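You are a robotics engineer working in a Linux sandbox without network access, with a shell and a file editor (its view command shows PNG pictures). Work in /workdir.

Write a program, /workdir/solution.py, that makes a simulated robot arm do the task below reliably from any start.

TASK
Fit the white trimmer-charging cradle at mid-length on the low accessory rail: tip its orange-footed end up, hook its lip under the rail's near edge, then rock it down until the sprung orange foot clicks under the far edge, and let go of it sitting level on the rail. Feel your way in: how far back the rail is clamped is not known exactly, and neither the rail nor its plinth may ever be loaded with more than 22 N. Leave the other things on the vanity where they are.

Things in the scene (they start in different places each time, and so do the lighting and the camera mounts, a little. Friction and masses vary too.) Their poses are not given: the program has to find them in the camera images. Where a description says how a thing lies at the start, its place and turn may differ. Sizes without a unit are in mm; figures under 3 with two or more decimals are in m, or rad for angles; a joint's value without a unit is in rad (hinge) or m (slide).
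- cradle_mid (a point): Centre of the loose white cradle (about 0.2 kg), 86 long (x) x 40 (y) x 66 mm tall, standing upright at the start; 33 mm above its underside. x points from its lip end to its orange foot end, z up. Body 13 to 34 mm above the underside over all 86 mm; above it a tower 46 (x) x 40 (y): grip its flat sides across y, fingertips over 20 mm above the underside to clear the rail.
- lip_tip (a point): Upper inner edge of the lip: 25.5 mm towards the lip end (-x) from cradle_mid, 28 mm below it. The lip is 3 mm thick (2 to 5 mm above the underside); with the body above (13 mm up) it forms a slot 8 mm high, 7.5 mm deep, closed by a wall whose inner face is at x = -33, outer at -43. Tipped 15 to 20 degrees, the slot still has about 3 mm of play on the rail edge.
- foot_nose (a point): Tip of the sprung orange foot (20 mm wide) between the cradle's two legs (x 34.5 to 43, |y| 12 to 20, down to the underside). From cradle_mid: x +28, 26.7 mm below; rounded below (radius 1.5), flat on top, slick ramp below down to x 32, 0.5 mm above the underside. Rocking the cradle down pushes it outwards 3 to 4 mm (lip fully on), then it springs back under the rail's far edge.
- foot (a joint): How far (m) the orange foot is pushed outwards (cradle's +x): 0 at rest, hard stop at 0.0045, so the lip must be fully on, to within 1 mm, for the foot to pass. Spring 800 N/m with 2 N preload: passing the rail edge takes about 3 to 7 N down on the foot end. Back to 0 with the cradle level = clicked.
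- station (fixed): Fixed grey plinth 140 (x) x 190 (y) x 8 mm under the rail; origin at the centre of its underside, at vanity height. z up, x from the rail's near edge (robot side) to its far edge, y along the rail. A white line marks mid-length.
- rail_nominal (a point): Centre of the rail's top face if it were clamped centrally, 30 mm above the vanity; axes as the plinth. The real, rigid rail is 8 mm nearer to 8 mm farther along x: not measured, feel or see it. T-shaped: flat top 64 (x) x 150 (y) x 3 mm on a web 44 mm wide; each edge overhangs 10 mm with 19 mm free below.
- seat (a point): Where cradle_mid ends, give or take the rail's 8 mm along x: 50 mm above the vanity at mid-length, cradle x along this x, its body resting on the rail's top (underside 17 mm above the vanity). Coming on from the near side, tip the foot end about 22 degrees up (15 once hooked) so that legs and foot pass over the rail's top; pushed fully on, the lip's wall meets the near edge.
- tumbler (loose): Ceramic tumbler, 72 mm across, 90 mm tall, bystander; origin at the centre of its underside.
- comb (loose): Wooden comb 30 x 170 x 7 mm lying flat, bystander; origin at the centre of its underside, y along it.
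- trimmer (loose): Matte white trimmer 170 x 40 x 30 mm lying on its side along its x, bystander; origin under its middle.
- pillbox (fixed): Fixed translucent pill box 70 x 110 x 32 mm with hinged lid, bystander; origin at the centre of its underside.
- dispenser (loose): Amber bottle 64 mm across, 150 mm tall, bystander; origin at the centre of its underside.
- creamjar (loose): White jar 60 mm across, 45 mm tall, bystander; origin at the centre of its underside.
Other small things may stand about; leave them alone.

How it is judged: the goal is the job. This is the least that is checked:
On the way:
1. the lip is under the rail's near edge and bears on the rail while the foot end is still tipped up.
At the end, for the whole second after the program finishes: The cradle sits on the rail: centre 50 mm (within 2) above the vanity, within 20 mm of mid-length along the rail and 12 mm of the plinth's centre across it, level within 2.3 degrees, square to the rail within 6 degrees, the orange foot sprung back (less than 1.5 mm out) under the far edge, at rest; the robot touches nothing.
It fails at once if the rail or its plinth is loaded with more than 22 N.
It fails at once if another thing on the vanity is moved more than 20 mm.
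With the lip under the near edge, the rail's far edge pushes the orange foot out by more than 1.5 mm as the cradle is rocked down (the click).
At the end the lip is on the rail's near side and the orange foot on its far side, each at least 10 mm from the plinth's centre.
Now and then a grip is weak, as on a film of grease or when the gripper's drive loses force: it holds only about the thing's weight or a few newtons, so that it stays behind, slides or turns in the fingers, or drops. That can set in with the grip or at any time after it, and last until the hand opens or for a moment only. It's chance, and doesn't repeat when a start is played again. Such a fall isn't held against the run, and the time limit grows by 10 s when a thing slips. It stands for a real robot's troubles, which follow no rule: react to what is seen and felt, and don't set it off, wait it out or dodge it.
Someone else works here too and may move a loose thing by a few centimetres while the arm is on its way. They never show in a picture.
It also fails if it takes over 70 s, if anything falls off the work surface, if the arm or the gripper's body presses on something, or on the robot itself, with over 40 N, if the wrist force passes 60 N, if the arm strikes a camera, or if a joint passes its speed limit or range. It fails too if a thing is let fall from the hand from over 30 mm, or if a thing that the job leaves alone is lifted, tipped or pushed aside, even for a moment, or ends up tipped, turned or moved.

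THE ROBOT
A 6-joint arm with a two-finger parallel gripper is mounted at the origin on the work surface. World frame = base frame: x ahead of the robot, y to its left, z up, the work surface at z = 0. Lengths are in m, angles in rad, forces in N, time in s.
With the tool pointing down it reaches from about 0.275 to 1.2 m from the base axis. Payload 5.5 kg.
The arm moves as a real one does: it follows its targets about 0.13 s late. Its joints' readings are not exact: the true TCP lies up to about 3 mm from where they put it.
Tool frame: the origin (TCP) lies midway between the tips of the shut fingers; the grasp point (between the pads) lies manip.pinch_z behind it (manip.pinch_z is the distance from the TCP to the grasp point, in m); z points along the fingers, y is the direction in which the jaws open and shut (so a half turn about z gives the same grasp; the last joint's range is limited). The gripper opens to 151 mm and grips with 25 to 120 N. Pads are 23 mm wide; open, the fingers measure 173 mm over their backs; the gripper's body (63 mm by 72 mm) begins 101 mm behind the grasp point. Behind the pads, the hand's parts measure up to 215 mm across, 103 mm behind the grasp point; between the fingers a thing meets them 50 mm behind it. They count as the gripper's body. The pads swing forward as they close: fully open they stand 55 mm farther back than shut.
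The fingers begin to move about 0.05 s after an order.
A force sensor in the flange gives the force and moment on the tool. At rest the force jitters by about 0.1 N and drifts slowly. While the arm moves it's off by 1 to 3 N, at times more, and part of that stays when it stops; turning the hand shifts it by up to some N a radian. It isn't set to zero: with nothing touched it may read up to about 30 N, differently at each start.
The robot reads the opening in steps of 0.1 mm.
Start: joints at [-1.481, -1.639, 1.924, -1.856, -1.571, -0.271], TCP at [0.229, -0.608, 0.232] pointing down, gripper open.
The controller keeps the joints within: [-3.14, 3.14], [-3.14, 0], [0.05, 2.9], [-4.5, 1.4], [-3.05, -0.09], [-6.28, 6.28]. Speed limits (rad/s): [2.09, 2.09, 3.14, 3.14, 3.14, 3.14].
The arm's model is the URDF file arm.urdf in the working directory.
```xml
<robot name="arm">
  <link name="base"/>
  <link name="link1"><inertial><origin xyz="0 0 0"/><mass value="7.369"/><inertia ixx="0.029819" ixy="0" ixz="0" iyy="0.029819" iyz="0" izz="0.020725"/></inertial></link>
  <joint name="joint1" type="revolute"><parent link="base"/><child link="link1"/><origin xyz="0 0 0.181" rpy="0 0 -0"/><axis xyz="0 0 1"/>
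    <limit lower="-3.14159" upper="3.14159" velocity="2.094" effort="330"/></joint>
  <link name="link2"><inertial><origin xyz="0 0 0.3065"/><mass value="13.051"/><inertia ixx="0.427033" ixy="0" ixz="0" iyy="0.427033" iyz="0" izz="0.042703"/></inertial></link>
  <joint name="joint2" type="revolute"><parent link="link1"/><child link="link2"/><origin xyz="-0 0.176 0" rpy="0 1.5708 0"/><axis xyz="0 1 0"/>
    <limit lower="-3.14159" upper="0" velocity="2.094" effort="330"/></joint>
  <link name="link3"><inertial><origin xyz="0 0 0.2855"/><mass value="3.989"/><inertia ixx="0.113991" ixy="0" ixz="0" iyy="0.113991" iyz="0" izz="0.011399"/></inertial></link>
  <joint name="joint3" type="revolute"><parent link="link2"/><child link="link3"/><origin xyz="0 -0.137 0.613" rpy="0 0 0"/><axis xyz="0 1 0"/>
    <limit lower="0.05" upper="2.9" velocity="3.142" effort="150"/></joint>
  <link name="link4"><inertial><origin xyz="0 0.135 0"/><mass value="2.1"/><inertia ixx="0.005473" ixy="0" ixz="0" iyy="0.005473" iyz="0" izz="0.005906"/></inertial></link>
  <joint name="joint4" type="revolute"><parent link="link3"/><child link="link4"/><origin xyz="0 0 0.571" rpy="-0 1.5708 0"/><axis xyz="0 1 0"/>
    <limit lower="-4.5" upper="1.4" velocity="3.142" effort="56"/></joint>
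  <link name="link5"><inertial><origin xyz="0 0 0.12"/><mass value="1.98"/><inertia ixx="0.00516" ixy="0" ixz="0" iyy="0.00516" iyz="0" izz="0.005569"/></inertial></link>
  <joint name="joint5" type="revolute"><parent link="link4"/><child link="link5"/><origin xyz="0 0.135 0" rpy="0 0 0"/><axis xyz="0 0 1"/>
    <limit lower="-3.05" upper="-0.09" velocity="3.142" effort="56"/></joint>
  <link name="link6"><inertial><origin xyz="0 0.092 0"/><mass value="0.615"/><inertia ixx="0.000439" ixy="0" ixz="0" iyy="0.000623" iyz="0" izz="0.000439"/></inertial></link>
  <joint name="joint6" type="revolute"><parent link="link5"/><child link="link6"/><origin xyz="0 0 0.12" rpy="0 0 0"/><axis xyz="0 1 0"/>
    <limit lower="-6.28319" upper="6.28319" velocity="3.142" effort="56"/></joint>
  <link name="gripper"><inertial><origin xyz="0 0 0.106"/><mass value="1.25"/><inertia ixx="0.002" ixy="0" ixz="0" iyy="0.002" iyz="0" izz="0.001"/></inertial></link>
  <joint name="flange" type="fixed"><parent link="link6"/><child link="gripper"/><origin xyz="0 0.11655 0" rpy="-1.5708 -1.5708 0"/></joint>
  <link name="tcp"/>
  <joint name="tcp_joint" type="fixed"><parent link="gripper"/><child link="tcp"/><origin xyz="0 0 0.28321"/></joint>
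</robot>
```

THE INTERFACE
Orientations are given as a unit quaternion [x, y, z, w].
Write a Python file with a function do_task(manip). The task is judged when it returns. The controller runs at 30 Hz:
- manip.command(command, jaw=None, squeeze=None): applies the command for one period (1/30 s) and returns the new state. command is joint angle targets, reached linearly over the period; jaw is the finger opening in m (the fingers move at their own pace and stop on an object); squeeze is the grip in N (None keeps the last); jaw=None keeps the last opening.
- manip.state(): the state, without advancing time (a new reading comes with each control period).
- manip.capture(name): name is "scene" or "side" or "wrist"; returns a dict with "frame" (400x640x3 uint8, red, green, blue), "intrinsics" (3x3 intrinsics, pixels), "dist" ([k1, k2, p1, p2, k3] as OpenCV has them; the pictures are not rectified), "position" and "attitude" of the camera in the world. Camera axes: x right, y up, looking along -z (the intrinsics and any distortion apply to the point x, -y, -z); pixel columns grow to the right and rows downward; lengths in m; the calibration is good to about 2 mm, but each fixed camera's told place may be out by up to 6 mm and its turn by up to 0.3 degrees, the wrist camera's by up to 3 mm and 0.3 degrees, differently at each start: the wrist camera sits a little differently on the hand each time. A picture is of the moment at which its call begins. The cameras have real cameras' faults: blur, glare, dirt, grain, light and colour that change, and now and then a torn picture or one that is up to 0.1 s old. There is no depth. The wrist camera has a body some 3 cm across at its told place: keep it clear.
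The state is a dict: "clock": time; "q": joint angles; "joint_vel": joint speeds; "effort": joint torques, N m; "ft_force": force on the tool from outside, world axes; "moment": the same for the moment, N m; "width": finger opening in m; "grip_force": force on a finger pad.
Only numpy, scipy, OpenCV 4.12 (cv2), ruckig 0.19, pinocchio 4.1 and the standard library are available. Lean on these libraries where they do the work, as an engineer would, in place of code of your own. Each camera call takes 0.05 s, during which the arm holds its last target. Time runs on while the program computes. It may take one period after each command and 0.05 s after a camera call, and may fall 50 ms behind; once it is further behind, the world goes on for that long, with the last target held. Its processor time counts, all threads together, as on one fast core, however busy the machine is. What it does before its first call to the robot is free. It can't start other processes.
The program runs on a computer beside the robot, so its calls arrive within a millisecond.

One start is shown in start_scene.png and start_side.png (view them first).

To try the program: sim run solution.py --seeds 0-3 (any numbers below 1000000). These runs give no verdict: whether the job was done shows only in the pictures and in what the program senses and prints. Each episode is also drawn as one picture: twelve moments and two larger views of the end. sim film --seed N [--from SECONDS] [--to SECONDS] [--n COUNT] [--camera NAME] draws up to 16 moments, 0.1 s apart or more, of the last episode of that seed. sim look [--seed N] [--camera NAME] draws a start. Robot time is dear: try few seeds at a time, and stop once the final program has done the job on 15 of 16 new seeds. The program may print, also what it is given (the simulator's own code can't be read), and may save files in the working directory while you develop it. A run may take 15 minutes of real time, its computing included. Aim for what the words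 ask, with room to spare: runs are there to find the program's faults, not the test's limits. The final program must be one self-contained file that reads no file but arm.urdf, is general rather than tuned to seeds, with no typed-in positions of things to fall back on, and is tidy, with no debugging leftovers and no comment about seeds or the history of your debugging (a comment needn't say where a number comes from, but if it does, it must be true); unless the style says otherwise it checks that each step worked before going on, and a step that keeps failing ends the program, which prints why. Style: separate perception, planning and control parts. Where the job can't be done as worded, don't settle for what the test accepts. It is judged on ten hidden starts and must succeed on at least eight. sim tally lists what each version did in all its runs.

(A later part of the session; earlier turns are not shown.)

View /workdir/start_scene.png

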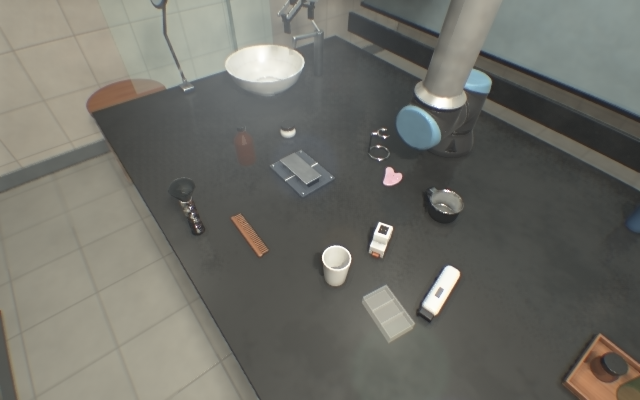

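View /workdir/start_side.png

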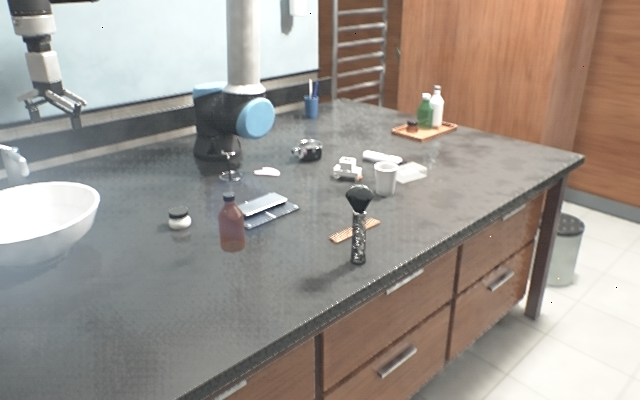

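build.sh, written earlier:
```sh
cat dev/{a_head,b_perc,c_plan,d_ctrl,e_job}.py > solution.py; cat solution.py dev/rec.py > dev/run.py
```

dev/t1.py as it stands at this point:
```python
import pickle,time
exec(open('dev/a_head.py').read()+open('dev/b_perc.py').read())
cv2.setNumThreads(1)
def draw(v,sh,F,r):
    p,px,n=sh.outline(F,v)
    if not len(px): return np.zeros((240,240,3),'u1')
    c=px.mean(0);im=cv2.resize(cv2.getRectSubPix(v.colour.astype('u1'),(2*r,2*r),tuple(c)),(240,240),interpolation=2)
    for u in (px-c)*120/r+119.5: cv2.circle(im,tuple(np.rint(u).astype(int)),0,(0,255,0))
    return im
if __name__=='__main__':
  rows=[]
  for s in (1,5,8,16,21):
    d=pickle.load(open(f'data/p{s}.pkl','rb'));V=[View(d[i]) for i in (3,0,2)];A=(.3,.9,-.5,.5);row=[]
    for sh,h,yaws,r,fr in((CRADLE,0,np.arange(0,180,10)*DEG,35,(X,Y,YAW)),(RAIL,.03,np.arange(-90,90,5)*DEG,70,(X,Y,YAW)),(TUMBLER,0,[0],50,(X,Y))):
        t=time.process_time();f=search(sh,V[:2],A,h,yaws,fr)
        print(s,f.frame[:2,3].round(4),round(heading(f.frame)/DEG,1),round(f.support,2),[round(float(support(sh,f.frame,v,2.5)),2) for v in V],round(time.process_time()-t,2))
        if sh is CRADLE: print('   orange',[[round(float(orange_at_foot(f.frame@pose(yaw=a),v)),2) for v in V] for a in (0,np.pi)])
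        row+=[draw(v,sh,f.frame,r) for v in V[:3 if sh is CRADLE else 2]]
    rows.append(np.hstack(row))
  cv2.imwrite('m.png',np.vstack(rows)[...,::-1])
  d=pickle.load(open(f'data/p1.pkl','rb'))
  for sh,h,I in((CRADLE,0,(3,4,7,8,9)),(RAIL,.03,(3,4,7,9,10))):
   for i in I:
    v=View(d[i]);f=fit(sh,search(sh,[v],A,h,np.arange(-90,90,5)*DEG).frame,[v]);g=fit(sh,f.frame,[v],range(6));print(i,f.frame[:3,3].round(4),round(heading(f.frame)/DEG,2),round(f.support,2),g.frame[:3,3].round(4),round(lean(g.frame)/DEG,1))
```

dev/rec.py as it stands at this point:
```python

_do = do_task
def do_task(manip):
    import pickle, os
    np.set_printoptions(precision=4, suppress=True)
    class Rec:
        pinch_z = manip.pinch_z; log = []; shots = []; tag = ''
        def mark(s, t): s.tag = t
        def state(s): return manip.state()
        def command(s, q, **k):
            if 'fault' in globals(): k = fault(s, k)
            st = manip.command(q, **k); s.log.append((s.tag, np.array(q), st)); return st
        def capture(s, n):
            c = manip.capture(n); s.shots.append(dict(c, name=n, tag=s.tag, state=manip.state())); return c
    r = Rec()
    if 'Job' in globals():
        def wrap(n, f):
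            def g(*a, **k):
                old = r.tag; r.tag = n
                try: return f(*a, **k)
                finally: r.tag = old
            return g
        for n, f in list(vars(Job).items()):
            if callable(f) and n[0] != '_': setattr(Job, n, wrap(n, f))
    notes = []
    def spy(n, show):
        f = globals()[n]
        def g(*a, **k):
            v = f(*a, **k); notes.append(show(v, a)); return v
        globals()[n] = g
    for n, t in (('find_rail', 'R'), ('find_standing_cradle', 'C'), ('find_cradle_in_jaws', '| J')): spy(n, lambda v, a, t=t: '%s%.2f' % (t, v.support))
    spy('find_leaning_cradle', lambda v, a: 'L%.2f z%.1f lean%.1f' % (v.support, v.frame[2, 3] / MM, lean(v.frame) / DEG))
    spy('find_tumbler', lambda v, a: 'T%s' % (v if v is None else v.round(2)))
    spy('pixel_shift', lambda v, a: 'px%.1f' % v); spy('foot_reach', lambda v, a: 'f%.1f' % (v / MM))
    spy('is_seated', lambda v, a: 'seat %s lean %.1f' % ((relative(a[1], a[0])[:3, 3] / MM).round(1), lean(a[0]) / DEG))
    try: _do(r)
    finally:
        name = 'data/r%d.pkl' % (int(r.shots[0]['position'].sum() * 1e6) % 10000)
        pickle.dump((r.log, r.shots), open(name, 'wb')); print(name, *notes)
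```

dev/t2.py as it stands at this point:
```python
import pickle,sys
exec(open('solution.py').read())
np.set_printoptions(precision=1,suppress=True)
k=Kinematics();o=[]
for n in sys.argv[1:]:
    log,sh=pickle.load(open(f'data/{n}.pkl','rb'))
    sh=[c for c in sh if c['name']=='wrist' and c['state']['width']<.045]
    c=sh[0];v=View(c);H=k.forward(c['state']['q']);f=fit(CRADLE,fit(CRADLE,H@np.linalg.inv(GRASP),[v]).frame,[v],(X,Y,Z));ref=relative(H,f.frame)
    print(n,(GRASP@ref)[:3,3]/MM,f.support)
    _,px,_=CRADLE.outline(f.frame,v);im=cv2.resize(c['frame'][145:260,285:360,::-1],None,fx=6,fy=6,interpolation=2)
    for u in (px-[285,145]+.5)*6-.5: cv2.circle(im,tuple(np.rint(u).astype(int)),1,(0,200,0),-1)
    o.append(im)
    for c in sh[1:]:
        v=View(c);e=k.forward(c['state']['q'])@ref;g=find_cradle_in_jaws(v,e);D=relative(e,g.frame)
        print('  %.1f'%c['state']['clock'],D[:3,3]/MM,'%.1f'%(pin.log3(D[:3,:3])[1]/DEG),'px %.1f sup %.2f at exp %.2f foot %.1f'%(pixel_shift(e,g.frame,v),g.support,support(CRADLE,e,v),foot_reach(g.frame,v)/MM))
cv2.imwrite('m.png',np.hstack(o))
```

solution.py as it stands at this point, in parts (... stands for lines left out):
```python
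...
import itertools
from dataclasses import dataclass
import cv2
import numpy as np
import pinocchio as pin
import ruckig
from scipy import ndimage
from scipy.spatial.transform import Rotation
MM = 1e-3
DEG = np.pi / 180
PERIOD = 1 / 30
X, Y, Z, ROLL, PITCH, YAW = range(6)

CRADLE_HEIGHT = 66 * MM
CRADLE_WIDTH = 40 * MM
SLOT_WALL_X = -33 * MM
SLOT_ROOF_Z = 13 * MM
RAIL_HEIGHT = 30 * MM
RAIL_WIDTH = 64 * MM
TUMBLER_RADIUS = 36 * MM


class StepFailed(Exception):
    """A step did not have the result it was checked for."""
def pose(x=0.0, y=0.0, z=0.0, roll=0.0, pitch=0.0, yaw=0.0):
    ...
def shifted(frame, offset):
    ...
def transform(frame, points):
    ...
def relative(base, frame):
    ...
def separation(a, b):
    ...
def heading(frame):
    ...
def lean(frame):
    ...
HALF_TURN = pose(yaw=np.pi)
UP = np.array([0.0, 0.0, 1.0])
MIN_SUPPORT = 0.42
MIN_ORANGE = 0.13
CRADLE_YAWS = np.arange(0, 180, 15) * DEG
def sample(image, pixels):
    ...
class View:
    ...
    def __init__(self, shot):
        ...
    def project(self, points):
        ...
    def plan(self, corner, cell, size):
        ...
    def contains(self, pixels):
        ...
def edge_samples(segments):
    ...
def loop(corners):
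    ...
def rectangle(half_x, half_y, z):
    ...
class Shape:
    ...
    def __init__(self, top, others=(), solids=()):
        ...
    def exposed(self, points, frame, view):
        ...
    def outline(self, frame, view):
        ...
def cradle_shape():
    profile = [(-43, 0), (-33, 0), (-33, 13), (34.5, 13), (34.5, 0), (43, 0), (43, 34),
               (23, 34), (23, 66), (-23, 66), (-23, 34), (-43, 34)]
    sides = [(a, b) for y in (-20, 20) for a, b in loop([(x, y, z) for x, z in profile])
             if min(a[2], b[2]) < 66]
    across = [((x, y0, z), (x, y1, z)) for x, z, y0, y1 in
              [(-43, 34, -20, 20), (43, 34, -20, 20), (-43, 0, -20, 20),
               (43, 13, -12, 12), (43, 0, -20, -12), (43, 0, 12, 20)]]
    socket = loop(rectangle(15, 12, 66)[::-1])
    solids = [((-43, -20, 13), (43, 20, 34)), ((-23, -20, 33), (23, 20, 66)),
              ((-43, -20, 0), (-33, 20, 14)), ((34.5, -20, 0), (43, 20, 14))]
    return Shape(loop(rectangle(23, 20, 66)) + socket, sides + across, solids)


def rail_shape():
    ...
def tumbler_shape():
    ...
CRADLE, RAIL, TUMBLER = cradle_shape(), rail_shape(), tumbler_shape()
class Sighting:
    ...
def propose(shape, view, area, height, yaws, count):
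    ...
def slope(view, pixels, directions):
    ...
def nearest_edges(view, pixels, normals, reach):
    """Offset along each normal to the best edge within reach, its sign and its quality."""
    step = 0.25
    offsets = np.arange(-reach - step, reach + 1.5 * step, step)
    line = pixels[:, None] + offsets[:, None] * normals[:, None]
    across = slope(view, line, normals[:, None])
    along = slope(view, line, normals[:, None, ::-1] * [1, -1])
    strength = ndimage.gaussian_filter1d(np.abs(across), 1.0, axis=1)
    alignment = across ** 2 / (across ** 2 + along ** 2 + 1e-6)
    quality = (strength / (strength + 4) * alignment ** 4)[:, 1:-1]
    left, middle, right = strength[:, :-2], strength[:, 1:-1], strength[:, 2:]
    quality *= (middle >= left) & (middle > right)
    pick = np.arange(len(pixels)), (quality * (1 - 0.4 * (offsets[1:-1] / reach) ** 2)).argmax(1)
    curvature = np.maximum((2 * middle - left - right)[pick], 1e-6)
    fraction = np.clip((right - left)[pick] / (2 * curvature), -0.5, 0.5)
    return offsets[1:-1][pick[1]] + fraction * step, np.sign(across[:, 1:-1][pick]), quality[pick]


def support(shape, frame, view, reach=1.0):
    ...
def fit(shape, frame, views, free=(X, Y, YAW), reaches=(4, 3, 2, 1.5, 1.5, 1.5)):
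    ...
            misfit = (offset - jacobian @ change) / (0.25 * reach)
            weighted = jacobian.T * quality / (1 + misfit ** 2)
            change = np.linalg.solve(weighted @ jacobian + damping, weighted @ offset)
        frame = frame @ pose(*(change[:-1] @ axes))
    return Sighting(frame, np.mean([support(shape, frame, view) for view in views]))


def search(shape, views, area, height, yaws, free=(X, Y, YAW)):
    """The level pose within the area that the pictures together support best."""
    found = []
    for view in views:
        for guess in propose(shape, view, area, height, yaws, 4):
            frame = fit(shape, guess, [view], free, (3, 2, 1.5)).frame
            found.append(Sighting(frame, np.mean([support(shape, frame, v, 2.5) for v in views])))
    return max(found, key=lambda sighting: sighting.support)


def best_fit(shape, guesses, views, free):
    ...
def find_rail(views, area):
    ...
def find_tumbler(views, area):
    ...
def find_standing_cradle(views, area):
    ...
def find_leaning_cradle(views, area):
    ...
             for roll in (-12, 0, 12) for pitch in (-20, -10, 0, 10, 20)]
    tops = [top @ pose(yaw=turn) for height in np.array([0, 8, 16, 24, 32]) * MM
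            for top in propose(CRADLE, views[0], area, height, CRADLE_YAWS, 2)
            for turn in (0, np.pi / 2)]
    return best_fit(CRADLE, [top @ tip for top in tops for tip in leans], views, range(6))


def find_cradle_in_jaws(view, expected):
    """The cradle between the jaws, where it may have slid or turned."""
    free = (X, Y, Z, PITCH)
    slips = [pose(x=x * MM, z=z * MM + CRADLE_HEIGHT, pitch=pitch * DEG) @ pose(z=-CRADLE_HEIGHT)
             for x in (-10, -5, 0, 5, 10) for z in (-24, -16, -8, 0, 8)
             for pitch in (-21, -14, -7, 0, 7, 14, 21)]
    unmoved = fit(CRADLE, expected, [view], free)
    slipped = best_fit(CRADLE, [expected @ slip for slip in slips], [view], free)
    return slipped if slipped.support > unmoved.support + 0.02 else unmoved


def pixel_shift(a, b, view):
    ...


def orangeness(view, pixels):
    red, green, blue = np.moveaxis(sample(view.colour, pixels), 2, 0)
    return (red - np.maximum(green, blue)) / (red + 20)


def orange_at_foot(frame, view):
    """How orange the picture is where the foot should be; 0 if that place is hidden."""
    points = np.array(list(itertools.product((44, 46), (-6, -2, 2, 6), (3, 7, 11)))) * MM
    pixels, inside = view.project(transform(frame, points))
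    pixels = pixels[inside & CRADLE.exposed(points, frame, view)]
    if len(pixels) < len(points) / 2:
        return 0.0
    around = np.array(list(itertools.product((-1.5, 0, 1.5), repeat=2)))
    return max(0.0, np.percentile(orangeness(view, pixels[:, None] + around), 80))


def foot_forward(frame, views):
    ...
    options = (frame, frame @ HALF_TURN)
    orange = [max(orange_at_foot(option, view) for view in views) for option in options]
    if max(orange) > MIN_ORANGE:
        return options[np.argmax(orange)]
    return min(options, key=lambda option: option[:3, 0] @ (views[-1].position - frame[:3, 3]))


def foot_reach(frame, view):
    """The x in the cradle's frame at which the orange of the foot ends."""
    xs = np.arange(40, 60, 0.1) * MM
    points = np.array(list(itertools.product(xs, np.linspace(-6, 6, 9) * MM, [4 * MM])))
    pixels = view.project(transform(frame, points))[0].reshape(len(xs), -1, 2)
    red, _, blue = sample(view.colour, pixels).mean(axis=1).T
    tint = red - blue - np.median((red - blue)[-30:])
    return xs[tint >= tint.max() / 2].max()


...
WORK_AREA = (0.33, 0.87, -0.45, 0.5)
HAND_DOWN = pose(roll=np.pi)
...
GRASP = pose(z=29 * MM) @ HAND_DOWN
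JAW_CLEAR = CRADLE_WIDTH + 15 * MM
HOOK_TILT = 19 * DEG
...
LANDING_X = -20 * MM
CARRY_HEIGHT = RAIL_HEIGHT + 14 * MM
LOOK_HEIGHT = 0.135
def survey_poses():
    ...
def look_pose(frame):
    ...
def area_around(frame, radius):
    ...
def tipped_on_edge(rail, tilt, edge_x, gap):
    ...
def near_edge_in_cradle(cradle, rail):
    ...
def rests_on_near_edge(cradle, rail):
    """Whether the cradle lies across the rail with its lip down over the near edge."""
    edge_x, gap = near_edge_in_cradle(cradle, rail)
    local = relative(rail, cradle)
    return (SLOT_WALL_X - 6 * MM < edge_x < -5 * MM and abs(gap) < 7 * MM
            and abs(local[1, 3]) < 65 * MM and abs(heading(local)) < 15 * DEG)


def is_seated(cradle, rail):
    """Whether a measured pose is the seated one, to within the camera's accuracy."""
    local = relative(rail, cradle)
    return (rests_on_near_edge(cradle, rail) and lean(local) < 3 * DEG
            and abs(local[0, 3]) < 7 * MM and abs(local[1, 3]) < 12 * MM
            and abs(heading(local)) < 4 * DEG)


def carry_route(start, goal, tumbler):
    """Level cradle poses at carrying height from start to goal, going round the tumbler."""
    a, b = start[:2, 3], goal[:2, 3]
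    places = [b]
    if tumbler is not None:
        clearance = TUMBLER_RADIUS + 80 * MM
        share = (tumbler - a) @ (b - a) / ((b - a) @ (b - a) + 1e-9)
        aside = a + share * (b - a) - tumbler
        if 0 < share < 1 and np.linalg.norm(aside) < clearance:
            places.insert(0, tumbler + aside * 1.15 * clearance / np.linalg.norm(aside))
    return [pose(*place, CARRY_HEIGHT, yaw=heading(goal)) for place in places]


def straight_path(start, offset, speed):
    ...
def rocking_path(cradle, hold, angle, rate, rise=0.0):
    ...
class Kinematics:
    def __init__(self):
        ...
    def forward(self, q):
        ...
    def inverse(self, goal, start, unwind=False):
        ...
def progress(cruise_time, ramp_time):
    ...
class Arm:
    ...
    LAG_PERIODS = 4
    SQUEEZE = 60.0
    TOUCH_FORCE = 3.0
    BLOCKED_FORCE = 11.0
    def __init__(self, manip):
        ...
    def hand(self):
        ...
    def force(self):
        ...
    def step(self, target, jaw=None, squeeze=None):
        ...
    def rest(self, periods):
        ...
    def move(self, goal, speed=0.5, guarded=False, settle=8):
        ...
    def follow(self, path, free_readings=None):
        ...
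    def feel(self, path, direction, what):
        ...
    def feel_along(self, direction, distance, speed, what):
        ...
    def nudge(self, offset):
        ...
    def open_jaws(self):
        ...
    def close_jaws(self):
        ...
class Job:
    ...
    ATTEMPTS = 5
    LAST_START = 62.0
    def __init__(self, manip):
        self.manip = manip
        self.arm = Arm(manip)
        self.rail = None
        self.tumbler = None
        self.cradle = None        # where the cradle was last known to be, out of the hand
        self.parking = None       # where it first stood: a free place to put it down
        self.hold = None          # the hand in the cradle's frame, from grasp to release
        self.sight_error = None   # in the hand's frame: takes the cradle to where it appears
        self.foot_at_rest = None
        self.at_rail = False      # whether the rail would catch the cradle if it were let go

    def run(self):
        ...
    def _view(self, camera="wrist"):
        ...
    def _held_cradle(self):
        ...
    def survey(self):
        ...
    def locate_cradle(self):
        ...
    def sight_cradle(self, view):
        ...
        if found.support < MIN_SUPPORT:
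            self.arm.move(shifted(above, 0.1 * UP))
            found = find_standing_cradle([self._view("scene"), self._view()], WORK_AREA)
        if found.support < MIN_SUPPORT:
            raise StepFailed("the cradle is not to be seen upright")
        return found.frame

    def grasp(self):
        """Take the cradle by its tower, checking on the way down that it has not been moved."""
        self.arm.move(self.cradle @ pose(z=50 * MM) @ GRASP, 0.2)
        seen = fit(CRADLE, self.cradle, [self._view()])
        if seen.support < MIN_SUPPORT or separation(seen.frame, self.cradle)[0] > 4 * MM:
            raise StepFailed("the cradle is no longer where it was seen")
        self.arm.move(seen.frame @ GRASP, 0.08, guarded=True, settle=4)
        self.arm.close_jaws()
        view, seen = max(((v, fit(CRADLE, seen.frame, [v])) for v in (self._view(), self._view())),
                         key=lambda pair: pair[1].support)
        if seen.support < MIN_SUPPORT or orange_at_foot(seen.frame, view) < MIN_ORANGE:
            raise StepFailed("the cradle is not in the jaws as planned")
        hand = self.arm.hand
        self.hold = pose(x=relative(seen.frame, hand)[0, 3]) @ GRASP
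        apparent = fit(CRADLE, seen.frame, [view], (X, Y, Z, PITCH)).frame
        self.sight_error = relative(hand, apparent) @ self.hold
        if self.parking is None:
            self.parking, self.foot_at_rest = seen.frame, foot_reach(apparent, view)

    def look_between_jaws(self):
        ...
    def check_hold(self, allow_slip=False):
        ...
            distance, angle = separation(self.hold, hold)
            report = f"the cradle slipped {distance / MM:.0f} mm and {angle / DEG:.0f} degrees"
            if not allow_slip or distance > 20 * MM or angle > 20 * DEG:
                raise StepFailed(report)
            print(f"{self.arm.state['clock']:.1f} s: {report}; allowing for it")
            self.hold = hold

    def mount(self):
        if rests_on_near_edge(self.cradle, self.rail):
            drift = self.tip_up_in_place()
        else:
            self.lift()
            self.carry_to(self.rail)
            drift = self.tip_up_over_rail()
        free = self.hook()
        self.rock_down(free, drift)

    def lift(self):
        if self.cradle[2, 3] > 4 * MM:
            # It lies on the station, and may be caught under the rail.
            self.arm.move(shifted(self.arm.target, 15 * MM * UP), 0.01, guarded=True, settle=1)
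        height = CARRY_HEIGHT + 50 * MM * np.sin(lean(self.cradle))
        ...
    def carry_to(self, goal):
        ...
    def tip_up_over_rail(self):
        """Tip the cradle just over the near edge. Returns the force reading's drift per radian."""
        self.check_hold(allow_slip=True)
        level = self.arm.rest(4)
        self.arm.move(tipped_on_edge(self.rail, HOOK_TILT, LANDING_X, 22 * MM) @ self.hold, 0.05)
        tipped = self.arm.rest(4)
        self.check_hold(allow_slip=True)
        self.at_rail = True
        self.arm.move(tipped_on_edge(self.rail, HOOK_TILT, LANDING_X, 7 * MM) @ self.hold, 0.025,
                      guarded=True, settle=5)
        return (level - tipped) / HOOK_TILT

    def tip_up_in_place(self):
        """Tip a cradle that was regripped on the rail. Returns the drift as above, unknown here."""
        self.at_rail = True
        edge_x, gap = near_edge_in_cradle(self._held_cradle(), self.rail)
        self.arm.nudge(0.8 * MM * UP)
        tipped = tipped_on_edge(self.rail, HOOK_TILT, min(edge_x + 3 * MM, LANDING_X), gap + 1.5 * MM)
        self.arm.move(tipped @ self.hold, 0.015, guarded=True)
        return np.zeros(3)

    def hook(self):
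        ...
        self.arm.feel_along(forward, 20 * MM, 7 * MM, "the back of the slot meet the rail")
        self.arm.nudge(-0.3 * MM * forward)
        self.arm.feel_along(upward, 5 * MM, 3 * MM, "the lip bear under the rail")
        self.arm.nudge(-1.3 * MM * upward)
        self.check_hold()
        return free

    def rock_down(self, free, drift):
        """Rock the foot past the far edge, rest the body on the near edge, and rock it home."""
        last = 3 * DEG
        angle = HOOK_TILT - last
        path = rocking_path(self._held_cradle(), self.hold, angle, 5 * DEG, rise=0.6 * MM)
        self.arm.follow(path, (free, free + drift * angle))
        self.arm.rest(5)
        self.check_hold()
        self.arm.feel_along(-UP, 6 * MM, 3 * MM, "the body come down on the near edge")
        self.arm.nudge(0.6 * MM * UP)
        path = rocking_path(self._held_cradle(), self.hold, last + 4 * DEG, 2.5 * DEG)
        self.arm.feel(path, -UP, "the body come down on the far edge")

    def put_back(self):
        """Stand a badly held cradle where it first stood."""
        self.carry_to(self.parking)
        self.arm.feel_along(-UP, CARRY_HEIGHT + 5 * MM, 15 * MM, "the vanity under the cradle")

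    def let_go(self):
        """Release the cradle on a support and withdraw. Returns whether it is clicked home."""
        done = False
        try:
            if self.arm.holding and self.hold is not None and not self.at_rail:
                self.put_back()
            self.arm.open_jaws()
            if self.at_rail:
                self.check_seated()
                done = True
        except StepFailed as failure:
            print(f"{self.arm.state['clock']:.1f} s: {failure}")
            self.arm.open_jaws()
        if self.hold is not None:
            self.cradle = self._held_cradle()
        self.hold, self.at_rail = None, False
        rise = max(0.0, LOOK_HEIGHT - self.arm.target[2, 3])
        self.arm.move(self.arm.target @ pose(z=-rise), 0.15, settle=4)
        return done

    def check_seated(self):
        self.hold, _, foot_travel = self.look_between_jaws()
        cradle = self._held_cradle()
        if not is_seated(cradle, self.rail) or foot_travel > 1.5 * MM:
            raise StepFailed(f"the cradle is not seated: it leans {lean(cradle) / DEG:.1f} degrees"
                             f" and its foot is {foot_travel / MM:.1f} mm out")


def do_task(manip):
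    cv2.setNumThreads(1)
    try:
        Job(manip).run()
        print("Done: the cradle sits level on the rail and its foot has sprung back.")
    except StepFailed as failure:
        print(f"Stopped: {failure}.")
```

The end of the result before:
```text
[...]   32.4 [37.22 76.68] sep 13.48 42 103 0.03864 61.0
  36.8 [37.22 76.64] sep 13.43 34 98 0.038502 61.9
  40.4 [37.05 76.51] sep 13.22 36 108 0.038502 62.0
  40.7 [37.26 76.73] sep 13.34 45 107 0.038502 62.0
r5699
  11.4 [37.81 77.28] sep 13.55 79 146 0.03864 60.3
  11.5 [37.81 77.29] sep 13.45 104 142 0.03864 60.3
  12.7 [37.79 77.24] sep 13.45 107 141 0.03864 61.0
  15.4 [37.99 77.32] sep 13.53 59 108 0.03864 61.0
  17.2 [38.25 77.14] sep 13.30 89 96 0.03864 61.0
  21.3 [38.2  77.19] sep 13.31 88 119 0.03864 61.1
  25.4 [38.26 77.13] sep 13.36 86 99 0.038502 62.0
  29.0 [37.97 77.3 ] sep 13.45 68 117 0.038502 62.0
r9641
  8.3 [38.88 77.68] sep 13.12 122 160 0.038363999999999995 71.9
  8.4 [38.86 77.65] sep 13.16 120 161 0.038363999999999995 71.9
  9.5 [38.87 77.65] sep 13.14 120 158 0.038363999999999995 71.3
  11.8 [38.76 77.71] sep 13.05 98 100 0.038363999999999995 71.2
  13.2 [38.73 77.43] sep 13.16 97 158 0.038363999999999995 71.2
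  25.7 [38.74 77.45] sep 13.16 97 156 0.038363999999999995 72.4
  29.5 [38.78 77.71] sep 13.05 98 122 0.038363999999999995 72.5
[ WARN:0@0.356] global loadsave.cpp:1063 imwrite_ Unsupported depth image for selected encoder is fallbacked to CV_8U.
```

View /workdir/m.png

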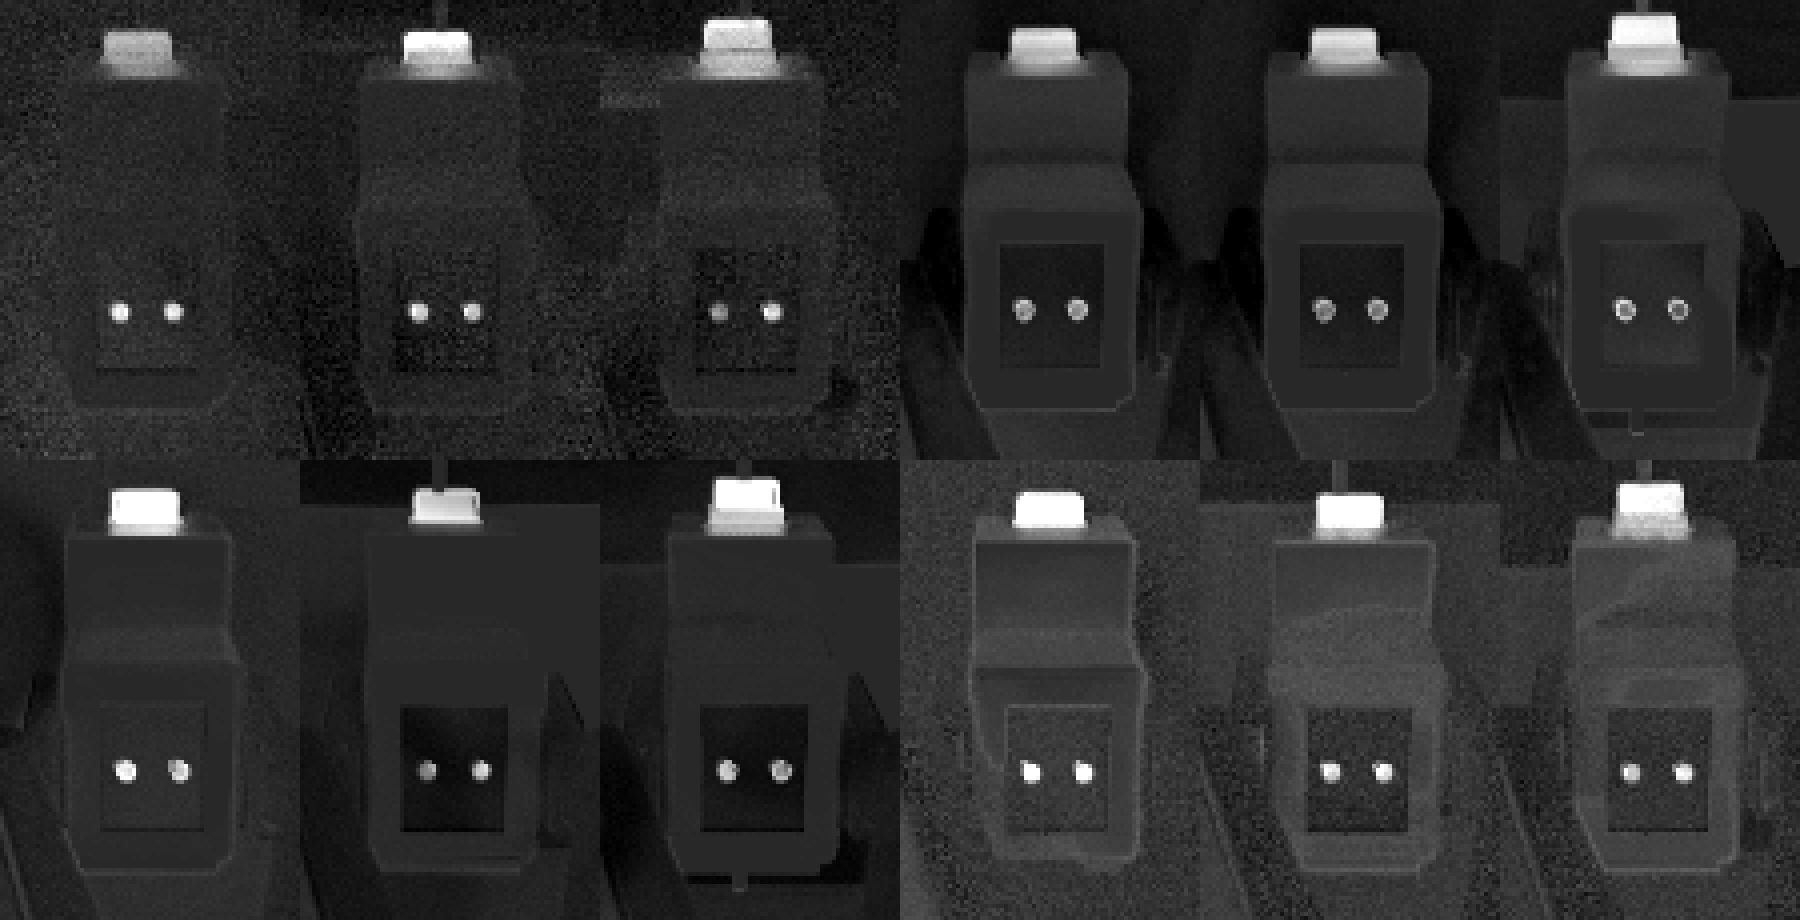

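```bash
cd /workdir; python3 - <<'E'
def cut(s,a,b,new):
    i=s.index(a);j=s.index(b,i) if b else len(s);return s[:i]+new+s[j:]
s=open('dev/b_perc.py').read()
s=cut(s,"def fit(","def search(",'''def fit(shape, frame, views, free=(X, Y, YAW), reaches=(4, 4, 3, 2, 1.5, 1.5), anchors=None):
    """Refine the free axes of a pose until the model's edges lie on the pictures' edges.

    One more unknown takes up the amount by which bright areas bleed over their edges.
    anchors are model points and the rows of the first picture on which they must lie.
    """
    axes = np.eye(6)[list(free)] * [MM, MM, MM, DEG, DEG, DEG]

    def rates(view, points, pixels, normals):
        moved = [view.project(transform(frame @ pose(*axis), points))[0] for axis in axes]
        return ((np.array(moved) - pixels) * normals).sum(axis=2)

    for reach in reaches:
        rows = []
        for view in views:
            points, pixels, normals = shape.outline(frame, view)
            if len(points):
                offset, sign, quality = nearest_edges(view, pixels, normals, reach)
                rows.append(np.column_stack([*rates(view, points, pixels, normals),
                                             sign, offset, quality]))
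        if not rows:
            return Sighting(frame, 0.0)
        rows = np.vstack(rows)
        jacobian, offset, quality = rows[:, :-2], rows[:, -2], rows[:, -1]
        stiffness = np.diag([0.02] * len(axes) + [2.0])
        pull = change = np.zeros(len(stiffness))
        if anchors is not None:
            points, picture_rows = anchors
            pixels = views[0].project(transform(frame, points))[0]
            anchoring = np.vstack([rates(views[0], points, pixels, (0, 1)), np.zeros(len(points))])
            stiffness += 300 * anchoring @ anchoring.T
            pull = 300 * anchoring @ (picture_rows - pixels[:, 1])
        for _ in range(4):
            misfit = (offset - jacobian @ change) / (0.25 * reach)
            weighted = jacobian.T * quality / (1 + misfit ** 2)
            change = np.linalg.solve(weighted @ jacobian + stiffness, weighted @ offset + pull)
        frame = frame @ pose(*(change[:-1] @ axes))
    return Sighting(frame, np.mean([support(shape, frame, view) for view in views]))


''')
s=cut(s,"def find_cradle_in_jaws","def orange_at_foot","")
s=s.replace('''    return max(0.0, np.percentile(orangeness(view, pixels[:, None] + around), 80))''','''    red, green, blue = sample(view.colour, pixels[:, None] + around).T
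    return np.percentile((red - np.maximum(green, blue)) / (red + 20), 80)''')
s=cut(s,"def foot_reach",None,'''class CloseUp:
    """Follows the cradle between the jaws by two coloured marks, which shadows do not move:
    the pair of gold pins on its tower and the outer end of its orange foot.

    It is calibrated on one wrist picture of the cradle at a known pose, the foot at rest.
    """

    MARK_HEIGHTS = (67 * MM, 4 * MM)

    def __init__(self, view, hand, cradle):
        apparent = fit(CRADLE, cradle, [view], (Y, Z)).frame
        self.sight_error = relative(hand, apparent) @ relative(cradle, hand)
        self.marks = self._read(view, apparent)
        if np.isnan(self.marks[1]):
            raise StepFailed("the foot is not to be seen beyond the jaws")
        self.marks = np.nan_to_num(self.marks)

    @staticmethod
    def _tint(view, frame, xs, ys, z):
        """Red less blue along the cradle's x axis, averaged over ys (in mm)."""
        grid = np.stack(np.meshgrid(xs, np.array(ys) * MM, z, indexing="ij"), axis=-1)
        pixels = view.project(transform(frame, grid.reshape(-1, 3)))[0]
        red, _, blue = sample(view.colour, pixels.reshape(len(xs), -1, 2)).mean(axis=1).T
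        return red - blue

    def _read(self, view, frame):
        """The x in the frame at which each mark appears; NaN if it does not."""
        pins = foot = np.nan
        xs = np.arange(-25, 25, 0.1) * MM
        tint = (self._tint(view, frame, xs, (-7, -6, -5, 5, 6, 7), self.MARK_HEIGHTS[0])
                - self._tint(view, frame, xs, (-1, 0, 1), self.MARK_HEIGHTS[0]))
        tint = ndimage.gaussian_filter1d(tint, 15)
        if tint.max() > 8:
            pins = xs[tint.argmax()]
        xs = np.arange(30, 85, 0.1) * MM
        tint = self._tint(view, frame, xs, np.linspace(-6, 6, 9), self.MARK_HEIGHTS[1])
        tint -= np.median(tint)
        if tint.max() > 20:
            foot = xs[tint >= tint.max() / 2].max()
        return np.array([pins, foot])

    def _apparent(self, hand, cradle):
        return hand @ self.sight_error @ relative(hand, cradle)

    def mark_shifts(self, view, hand, cradle):
        """How far towards the foot end pins and foot appear from where this pose puts them.

        Pins lost in glare count as not shifted.
        """
        shifts = self._read(view, self._apparent(hand, cradle)) - self.marks
        return np.array([np.nan_to_num(shifts[0]), shifts[1]])

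    def locate(self, view, hand, expected):
        """The pose of a cradle that has slid or turned between the jaws."""
        apparent = self._apparent(hand, expected)
        points = np.column_stack([self.marks, (0, 0), self.MARK_HEIGHTS])
        seen = points + np.outer(self.mark_shifts(view, hand, expected), (1, 0, 0))
        rows = view.project(transform(apparent, seen))[0][:, 1]
        found = max((fit(CRADLE, apparent @ pose(z=slide), [view], (X, Y, Z, PITCH),
                         anchors=(points, rows)) for slide in np.array([0, -12, -24, 10]) * MM),
                    key=lambda sighting: sighting.support)
        if found.support < 0.35:
            raise StepFailed("the cradle's pose between the jaws cannot be made out")
        return hand @ relative(hand @ self.sight_error, found.frame)


''')
open('dev/b_perc.py','w').write(s)

s=open('dev/c_plan.py').read()
s=cut(s,"def is_seated","def carry_route","")
open('dev/c_plan.py','w').write(s)

s=open('dev/e_job.py').read()
s=cut(s,"        self.sight_error = None","    def _view",'''        self.close_up = None
        self.drift = np.zeros(3)  # of the force reading, per radian of rocking down
        self.at_rail = False      # whether it is between the jaws where the rail would catch it

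    def run(self):
        self.survey()
        try:
            for _ in range(self.ATTEMPTS):
                if self.attempt():
                    return
                if self.arm.state["clock"] > self.LAST_START:
                    raise StepFailed("no time is left for another attempt")
            raise StepFailed(f"{self.ATTEMPTS} attempts failed")
        finally:
            self.withdraw()

    def attempt(self):
        """Take the cradle from wherever it is, fit it and let go. Returns whether it is home."""
        try:
            if not self.at_rail:
                self.withdraw()
                self.locate_cradle()
                self.approach()
            self.grasp()
            self.mount()
        except StepFailed as failure:
            self._report(failure)
        try:
            self.let_go()
            return self.at_rail and self.check_seated()
        except StepFailed as failure:
            self._report(failure)
            self.at_rail = False
            return False

    def _report(self, message):
        print(f"{self.arm.state['clock']:.1f} s: {message}")

''')
s=cut(s,"    def grasp(","    def mount",'''    def approach(self):
        """Stop just above the tower and check that the cradle has not been moved meanwhile."""
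        self.arm.move(self.cradle @ pose(z=50 * MM) @ GRASP, 0.2)
        for _ in range(2):
            seen = fit(CRADLE, self.cradle, [self._view()])
            if seen.support > MIN_SUPPORT and separation(seen.frame, self.cradle)[0] < 4 * MM:
                self.cradle = seen.frame
                return
        raise StepFailed("the cradle is no longer where it was seen")

    def grasp(self):
        """Take the cradle by its tower and measure the hold."""
        self.at_rail = False
        self.arm.move(self.cradle @ GRASP, 0.08, guarded=True, settle=4)
        self.arm.close_jaws()
        hand, self.hold = self.arm.hand, GRASP
        if self.close_up is None:
            view = max((self._view(), self._view()), key=lambda v: fit(CRADLE, self.cradle, [v]).support)
            self.parking = self.cradle
            self.close_up = CloseUp(view, hand, hand @ np.linalg.inv(GRASP))
        else:
            self.measure_hold()

    def _unexpected(self, cradle, acceptable):
        """None if the marks agree with the cradle's pose, else a picture in which they do not.

        One picture may be torn or old, so disagreement takes three.
        """
        looks = []
        for _ in range(3):
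            view = self._view()
            pins, foot = self.close_up.mark_shifts(view, self.arm.hand, cradle)
            if acceptable(pins / MM, foot / MM):
                return None
            if not np.isnan(foot):
                looks.append(view)
        if not looks:
            raise StepFailed("the cradle is not to be seen between the jaws")
        return looks[-1]

    def measure_hold(self, foot_travel=0.0):
        """Update the hold if the cradle has moved in the jaws. Returns by how much."""
        hand, before = self.arm.hand, self.hold
        expected = hand @ np.linalg.inv(before)
        view = self._unexpected(expected, lambda pins, foot: abs(pins) < 1.1
                                and -1.4 < foot - pins < 1.4 + foot_travel / MM)
        if view is None:
            return None
        self.hold = relative(self.close_up.locate(view, hand, expected), hand)
        return separation(before, self.hold)

    def check_hold(self, allow_slip=False, foot_travel=0.0):
        """Fail if the cradle has moved in the jaws, unless a slight slip may be allowed for."""
        slip = self.measure_hold(foot_travel)
        if slip is not None:
            distance, angle = slip
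            message = f"the cradle slipped {distance / MM:.0f} mm and {angle / DEG:.0f} degrees"
            if not allow_slip or distance > 25 * MM or angle > 20 * DEG:
                raise StepFailed(message)
            self._report(f"{message}; allowing for it")

''')
s=cut(s,"    def mount","    def lift",'''    def mount(self):
        if rests_on_near_edge(self._held_cradle(), self.rail):
            self.tip_up_in_place()
        else:
            self.lift()
            self.carry_to(self.rail)
            self.tip_up_over_rail()
        self.rock_down(self.hook())

''')
s=s.replace('''"""Tip the cradle just over the near edge. Returns the force reading's drift per radian."""''','''"""Tip the cradle's foot end up and bring its body just over the near edge."""''')
s=s.replace("        tipped = self.arm.rest(4)\n","        self.drift = (level - self.arm.rest(4)) / HOOK_TILT\n").replace("        return (level - tipped) / HOOK_TILT\n","")
s=s.replace('''"""Tip a cradle that was regripped on the rail. Returns the drift as above, unknown here."""''','''"""Tip up a cradle that was gripped afresh where it lay on the near edge."""''')
s=s.replace("        return np.zeros(3)\n","        self.measure_hold()\n")
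s=s.replace("rock_down(self, free, drift)","rock_down(self, free)").replace("free + drift * angle))\n        self.arm.rest(5)\n        self.check_hold()","free + self.drift * angle))\n        self.arm.rest(5)\n        self.check_hold(foot_travel=FOOT_STROKE)").replace("angle = HOOK_TILT - last","angle = max(DEG, lean(self._held_cradle()) - last)")
s=cut(s,"    def let_go","def do_task",'''    def let_go(self):
        """Open the jaws, once the cradle has something under it."""
        try:
            if self.arm.holding and not self.at_rail:
                self.put_back()
        finally:
            if self.hold is not None:
                self.cradle, self.hold = self._held_cradle(), None
            self.arm.open_jaws()

    def check_seated(self):
        """Whether the released cradle is home; if not, find out how it lies.

        Both a raised foot end and a foot that is still pushed out part the two marks.
        """
        seat = tipped_on_edge(self.rail, 0.0, SLOT_WALL_X, 0.0)
        view = self._unexpected(seat, lambda pins, foot: abs(pins) < 5 and abs(foot - pins) < 1.8)
        if view is None:
            return True
        self.cradle = self.close_up.locate(view, self.arm.hand, self.cradle)
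        self._report(f"the cradle is not home: it leans {lean(self.cradle) / DEG:.0f} degrees")
        return False

    def withdraw(self):
        rise = LOOK_HEIGHT - self.arm.target[2, 3]
        if rise > MM:
            self.arm.move(self.arm.target @ pose(z=-rise), 0.15, settle=4)


''')
open('dev/e_job.py','w').write(s)
s=open('dev/a_head.py').read().replace("RAIL_HEIGHT =","FOOT_STROKE = 4.5 * MM\nRAIL_HEIGHT =");open('dev/a_head.py','w').write(s)
s=open('dev/rec.py').read()
s=s.replace(", ('find_cradle_in_jaws', '| J')","")
s=cut(s,"    spy('pixel_shift'","    try: _do",'''    spy('near_edge_in_cradle', lambda v, a: 'edge(%.1f,%.1f)' % (v[0] / MM, v[1] / MM) if abs(v[0]) < .06 else '')
    ms = CloseUp.mark_shifts
    def ms2(*a):
        v = ms(*a); notes.append('(%.1f %.1f)' % tuple(v / MM)); return v
    CloseUp.mark_shifts = ms2
    fl = Arm.feel
    def fl2(s, *a):
        t = s.target; fl(s, *a); d, g = separation(t, s.target); notes.append('feel%.1f' % (g / DEG if g > 1e-4 else d / MM))
    Arm.feel = fl2
''')
open('dev/rec.py','w').write(s)
E
bash dev/build.sh
cat > dev/t2.py <<'E'
import pickle,sys
exec(open('solution.py').read())
np.set_printoptions(precision=1,suppress=True)
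k=Kinematics();rng=np.random.default_rng(0)
for n in sys.argv[1:]:
    log,sh=pickle.load(open(f'data/{n}.pkl','rb'))
    sh=[c for c in sh if c['name']=='wrist' and c['state']['width']<.045]
    G=np.linalg.inv(GRASP);H=k.forward(sh[0]['state']['q']);cu=CloseUp(View(sh[0]),H,H@G);print(n,cu.marks/MM,cu.sight_error[:3,3]/MM)
    for c in sh[1:]:
        v=View(c);H=k.forward(c['state']['q']);out=[]
        for i in range(3):
            e=H@G@pose(z=.047)@pose(x=rng.uniform(-6,6)*MM,z=rng.uniform(-8,20)*MM,pitch=rng.uniform(-15,15)*DEG)@pose(z=-.047)
            try: D=relative(H@G,cu.locate(v,H,e));out.append(np.r_[D[[0,2],3]/MM,pin.log3(D[:3,:3])[1]/DEG])
            except StepFailed: out.append('fail')
        print('  %.1f'%c['state']['clock'],cu.mark_shifts(v,H,H@G)/MM,*out)
E
python3 dev/t2.py r7022 r2904 r5699 r9641
```

```text
r7022 [ 0.1 50. ] [ 0.  -2.6  0.1]
  10.6 [0.1 0. ] [-0.   0.3  0.2] [0.  0.4 0.2] [-0.   0.3  0.2]
  11.8 [ 0.1 -0.1] [-0.1  0.2  0.2] [-0.1  0.1  0.2] [-0.1  0.1  0.2]
  16.1 [ 0.  -0.2] [-0.2  0.   0.2] [-0.2 -0.   0.1] [-0.3 -0.1  0.2]
  18.0 [ 0.1 -0.2] [-0.2  0.   0.2] [-0.3 -0.1  0.2] [-0.2  0.   0.2]
  22.0 [ 0.  -0.1] [0.  0.3 0. ] [-0.1  0.1  0.1] [-0.1  0.   0.1]
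  26.1 [ 0.  -0.1] [-0.1  0.2  0.2] [-0.2  0.1  0.2] [-0.3 -0.   0.2]
  29.7 [-0.1  3. ] [ 3.5 -4.2 -4.8] [ 3.5 -4.1 -4.8] [ 3.5 -4.2 -4.9]
r2904 [ 0.5 50.5] [-0.  -1.2  0.9]
  10.4 [0. 0.] [-0.3 -3.8 -1.3] [-0.1 -3.  -1.2] [-0.1 -2.9 -1.1]
  11.6 [0.  0.2] [-0.1 -3.8 -1.5] [ 0.  -3.7 -1.6] [ 0.  -4.  -1.7]
  11.9 [0.  0.2] [-0.  -4.  -1.6] [ 0.1 -3.9 -1.7] [ 0.  -4.1 -1.6]
  21.9 [0. 0.] [-0.3 -2.6 -1. ] [-0.2 -4.1 -1.4] [ 0.  -0.5 -0.3]
  21.9 [-0.1  0. ] [-0.2 -2.9 -1.1] [-0.3 -3.6 -1.3] [-0.2 -2.8 -1. ]
  23.1 [-0.1  0.2] [ 0.  -2.5 -1.2] [-0.  -2.4 -1.1] [ 0.1 -2.7 -1.3]
  27.1 [0.3 0.2] [-0.  -1.8 -0.8] [-0.2 -4.6 -1.6] [-0.1 -4.6 -1.3]
  27.3 [0.3 0.2] [-0.3 -4.8 -1.2] [-0.2 -4.7 -1.7] [-0.1 -4.7 -1.7]
  29.1 [0.3 0.2] [0.3 1.  0.1] [0.3 0.7 0.2] [0.3 0.9 0.1]
  29.3 [0.5 0.2] [0.3 1.  0.1] [0.3 0.7 0.2] [0.2 0.5 0.4]
  32.4 [0.3 0.4] [0.5 0.8 0.1] [0.5 0.8 0.1] [0.5 0.8 0.1]
  36.8 [0.3 0.1] [0.3 0.9 0. ] [0.2 0.3 0.2] [0.2 0.5 0.1]
  40.4 [0.5 3.6] [ 4.2 -4.9 -5. ] [ 4.4 -3.8 -5.3] [ 4.4 -3.8 -5.3]
  40.7 [0.2 3.6] [ 4.1 -4.5 -5.1] [ 4.3 -4.5 -5.7] [ 4.2 -4.5 -5.6]
r5699 [ 0.1 50.2] [-0.  -0.9  0.5]
  11.5 [-0.1  0.1] [0.2 1.3 0.3] [0.2 1.2 0.3] [0.1 1.1 0.4]
  12.7 [0.  0.1] [0.2 1.3 0.3] [0.2 1.2 0.3] [0.2 1.3 0.3]
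  15.4 [0. 0.] [0.1 1.1 0.4] [0.  1.1 0.3] [0.1 1.2 0.5]
  17.2 [0.1 0.1] [0.  0.5 0.2] [0.1 0.7 0.1] [0.  0.5 0.2]
  21.3 [0.1 0.2] [0.2 0.8 0.1] [0.3 0.9 0.2] [0.2 0.7 0.1]
  25.4 [0.1 0. ] [0.1 0.7 0.2] [-0.1  0.4  0.3] [0.  0.6 0.2]
  29.0 [0. 3.] [ 3.5 -0.6 -3.3] [ 3.6 -0.8 -3.5] [ 3.5 -0.8 -3.4]
r9641 [-0.4 49.4] [-0.   0.3  0.8]
  8.4 [ 0.  -0.1] [-0.6 -6.3 -2. ] [-0.6 -6.3 -2. ] [-0.1 -0.6 -0.1]
  9.5 [0.1 0.1] [-0.4 -5.8 -1.9] [-0.4 -5.8 -1.9] [-0.4 -5.9 -2. ]
  11.8 [ 0.  -0.4] [-0.7 -1.6 -0.1] [-0.9 -1.9 -0. ] [-0.7 -2.  -0.2]
  13.2 [ 0.2 -0.5] [-0.6 -1.1  0.2] [-1.1 -6.5 -1.6] [-0.7 -2.  -0. ]
  25.7 [ 0.2 -0.4] [-1.  -5.6 -1.2] [-0.7 -2.1 -0.1] [-1.  -6.4 -1.5]
  29.5 [0.  2.4] [ 2.5 -7.8 -5.3] [ 2.6 -7.4 -5.3] [ 2.5 -7.8 -5.4]
```

```bash
cd /workdir; cat > dev/t4.py <<'E'
import pickle,sys,itertools
src=open('solution.py').read()
D=[[c for c in pickle.load(open(f'data/{n}.pkl','rb'))[1] if c['name']=='wrist' and c['state']['width']<.045] for n in 'r7022 r2904 r5699 r9641'.split()]
for top,bl,sc,q in itertools.product(('23, 20, 66','22.4, 19.4, 65.5','22, 19, 66'),('2.0','200.0'),('0.25','0.5'),('4','12')):
    exec(src.replace('rectangle(23, 20, 66)',f'rectangle({top})').replace('[2.0]',f'[{bl}]').replace('0.25 * reach',sc+' * reach').replace('strength + 4','strength + '+q).replace('< 0.35','< 0'))
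    k=Kinematics();rng=np.random.default_rng(0);G=np.linalg.inv(GRASP);R=[]
    for sh in D:
        H=k.forward(sh[0]['state']['q']);cu=CloseUp(View(sh[0]),H,H@G);E=[]
        for c in sh[1:-2]:
            v=View(c);H=k.forward(c['state']['q'])
            e=H@G@pose(z=.047)@pose(x=rng.uniform(-6,6)*MM,z=rng.uniform(-8,20)*MM,pitch=rng.uniform(-15,15)*DEG)@pose(z=-.047)
            E.append(relative(H@G,cu.locate(v,H,e))[2,3]/MM)
        R.append('%5.1f|%5.1f±%.1f'%(cu.sight_error[2,3]/MM,np.mean(E),np.std(E)))
    print(top,bl,sc,q,*R)
E
python3 dev/t4.py
```

```text
23, 20, 66 2.0 0.25 4   0.1|  0.1±0.1   0.9| -2.1±2.1   0.5|  1.0±0.2   0.8| -2.4±2.0
23, 20, 66 2.0 0.25 12   0.1|  0.1±0.2   1.0| -2.2±2.2   0.5|  1.0±0.2   0.7| -2.3±2.1
23, 20, 66 2.0 0.5 4  -0.1|  0.0±0.1   1.3| -1.7±1.9   0.8|  1.6±0.3   0.7| -2.4±1.8
23, 20, 66 2.0 0.5 12  -0.1|  0.0±0.1   1.4| -1.9±2.1   0.7|  1.4±0.3   0.7| -2.5±1.9
23, 20, 66 200.0 0.25 4  -0.0|  0.3±0.1   0.4|  0.1±0.7   0.6|  1.4±0.2   1.0| -5.0±1.9
23, 20, 66 200.0 0.25 12  -0.0|  0.3±0.1   0.7| -0.9±1.8   0.5|  1.3±0.3   0.8| -2.1±2.1
23, 20, 66 200.0 0.5 4  -0.1|  0.2±0.1   1.0| -0.6±1.2   0.8|  1.8±0.4   0.7| -2.3±2.0
23, 20, 66 200.0 0.5 12  -0.1|  0.2±0.1   1.2| -1.1±1.8   0.7|  1.7±0.4   0.7| -2.4±2.0
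22.4, 19.4, 65.5 2.0 0.25 4   0.2|  0.4±0.1   1.3|  0.0±0.9   0.3|  0.8±0.2   0.5| -2.3±2.2
22.4, 19.4, 65.5 2.0 0.25 12   0.3|  0.3±0.1   1.3|  0.2±0.8   0.3|  0.8±0.2   0.5| -2.3±2.0
22.4, 19.4, 65.5 2.0 0.5 4   0.2|  0.1±0.1   1.3|  0.4±0.4   0.4|  1.0±0.2   0.4| -2.4±1.8
22.4, 19.4, 65.5 2.0 0.5 12   0.2|  0.3±0.1   1.4|  0.6±0.5   0.4|  1.0±0.2   0.4| -2.5±1.8
22.4, 19.4, 65.5 200.0 0.25 4   0.2|  0.4±0.1   0.6|  0.7±0.4   0.1|  1.0±0.2   0.7| -1.9±2.3
22.4, 19.4, 65.5 200.0 0.25 12   0.2|  0.4±0.1   0.6|  0.8±0.4   0.0|  0.9±0.2   0.7| -1.9±2.3
22.4, 19.4, 65.5 200.0 0.5 4   0.2|  0.3±0.1   1.0|  0.7±0.6   0.2|  1.1±0.2   0.5| -2.1±2.1
22.4, 19.4, 65.5 200.0 0.5 12   0.2|  0.3±0.0   1.0|  0.7±0.6   0.2|  1.0±0.2   0.5| -2.1±1.9
22, 19, 66 2.0 0.25 4   0.3|  0.3±0.1   1.0|  0.5±0.2   0.3|  0.8±0.2   0.9| -0.7±0.2
22, 19, 66 2.0 0.25 12   0.3|  0.3±0.1   1.1|  0.6±0.2   0.3|  0.8±0.2   0.8| -0.7±0.3
22, 19, 66 2.0 0.5 4   0.3|  0.2±0.1   1.2|  0.4±0.4   0.4|  0.8±0.2   0.8| -1.2±0.4
22, 19, 66 2.0 0.5 12   0.2|  0.2±0.1   1.2|  0.5±0.3   0.4|  0.8±0.2   0.7| -1.5±0.7
22, 19, 66 200.0 0.25 4   0.3|  0.6±0.1   0.6|  0.9±0.3  -0.0|  0.7±0.3   0.9| -0.4±0.2
22, 19, 66 200.0 0.25 12   0.3|  0.6±0.1   0.5|  0.9±0.3  -0.0|  0.7±0.3   0.8| -0.5±0.2
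22, 19, 66 200.0 0.5 4   0.2|  0.4±0.1   0.9|  1.1±0.4   0.2|  1.0±0.3   0.8| -0.8±0.2
22, 19, 66 200.0 0.5 12   0.2|  0.5±0.1   0.9|  1.2±0.4   0.2|  1.0±0.3   0.7| -0.9±0.3
```

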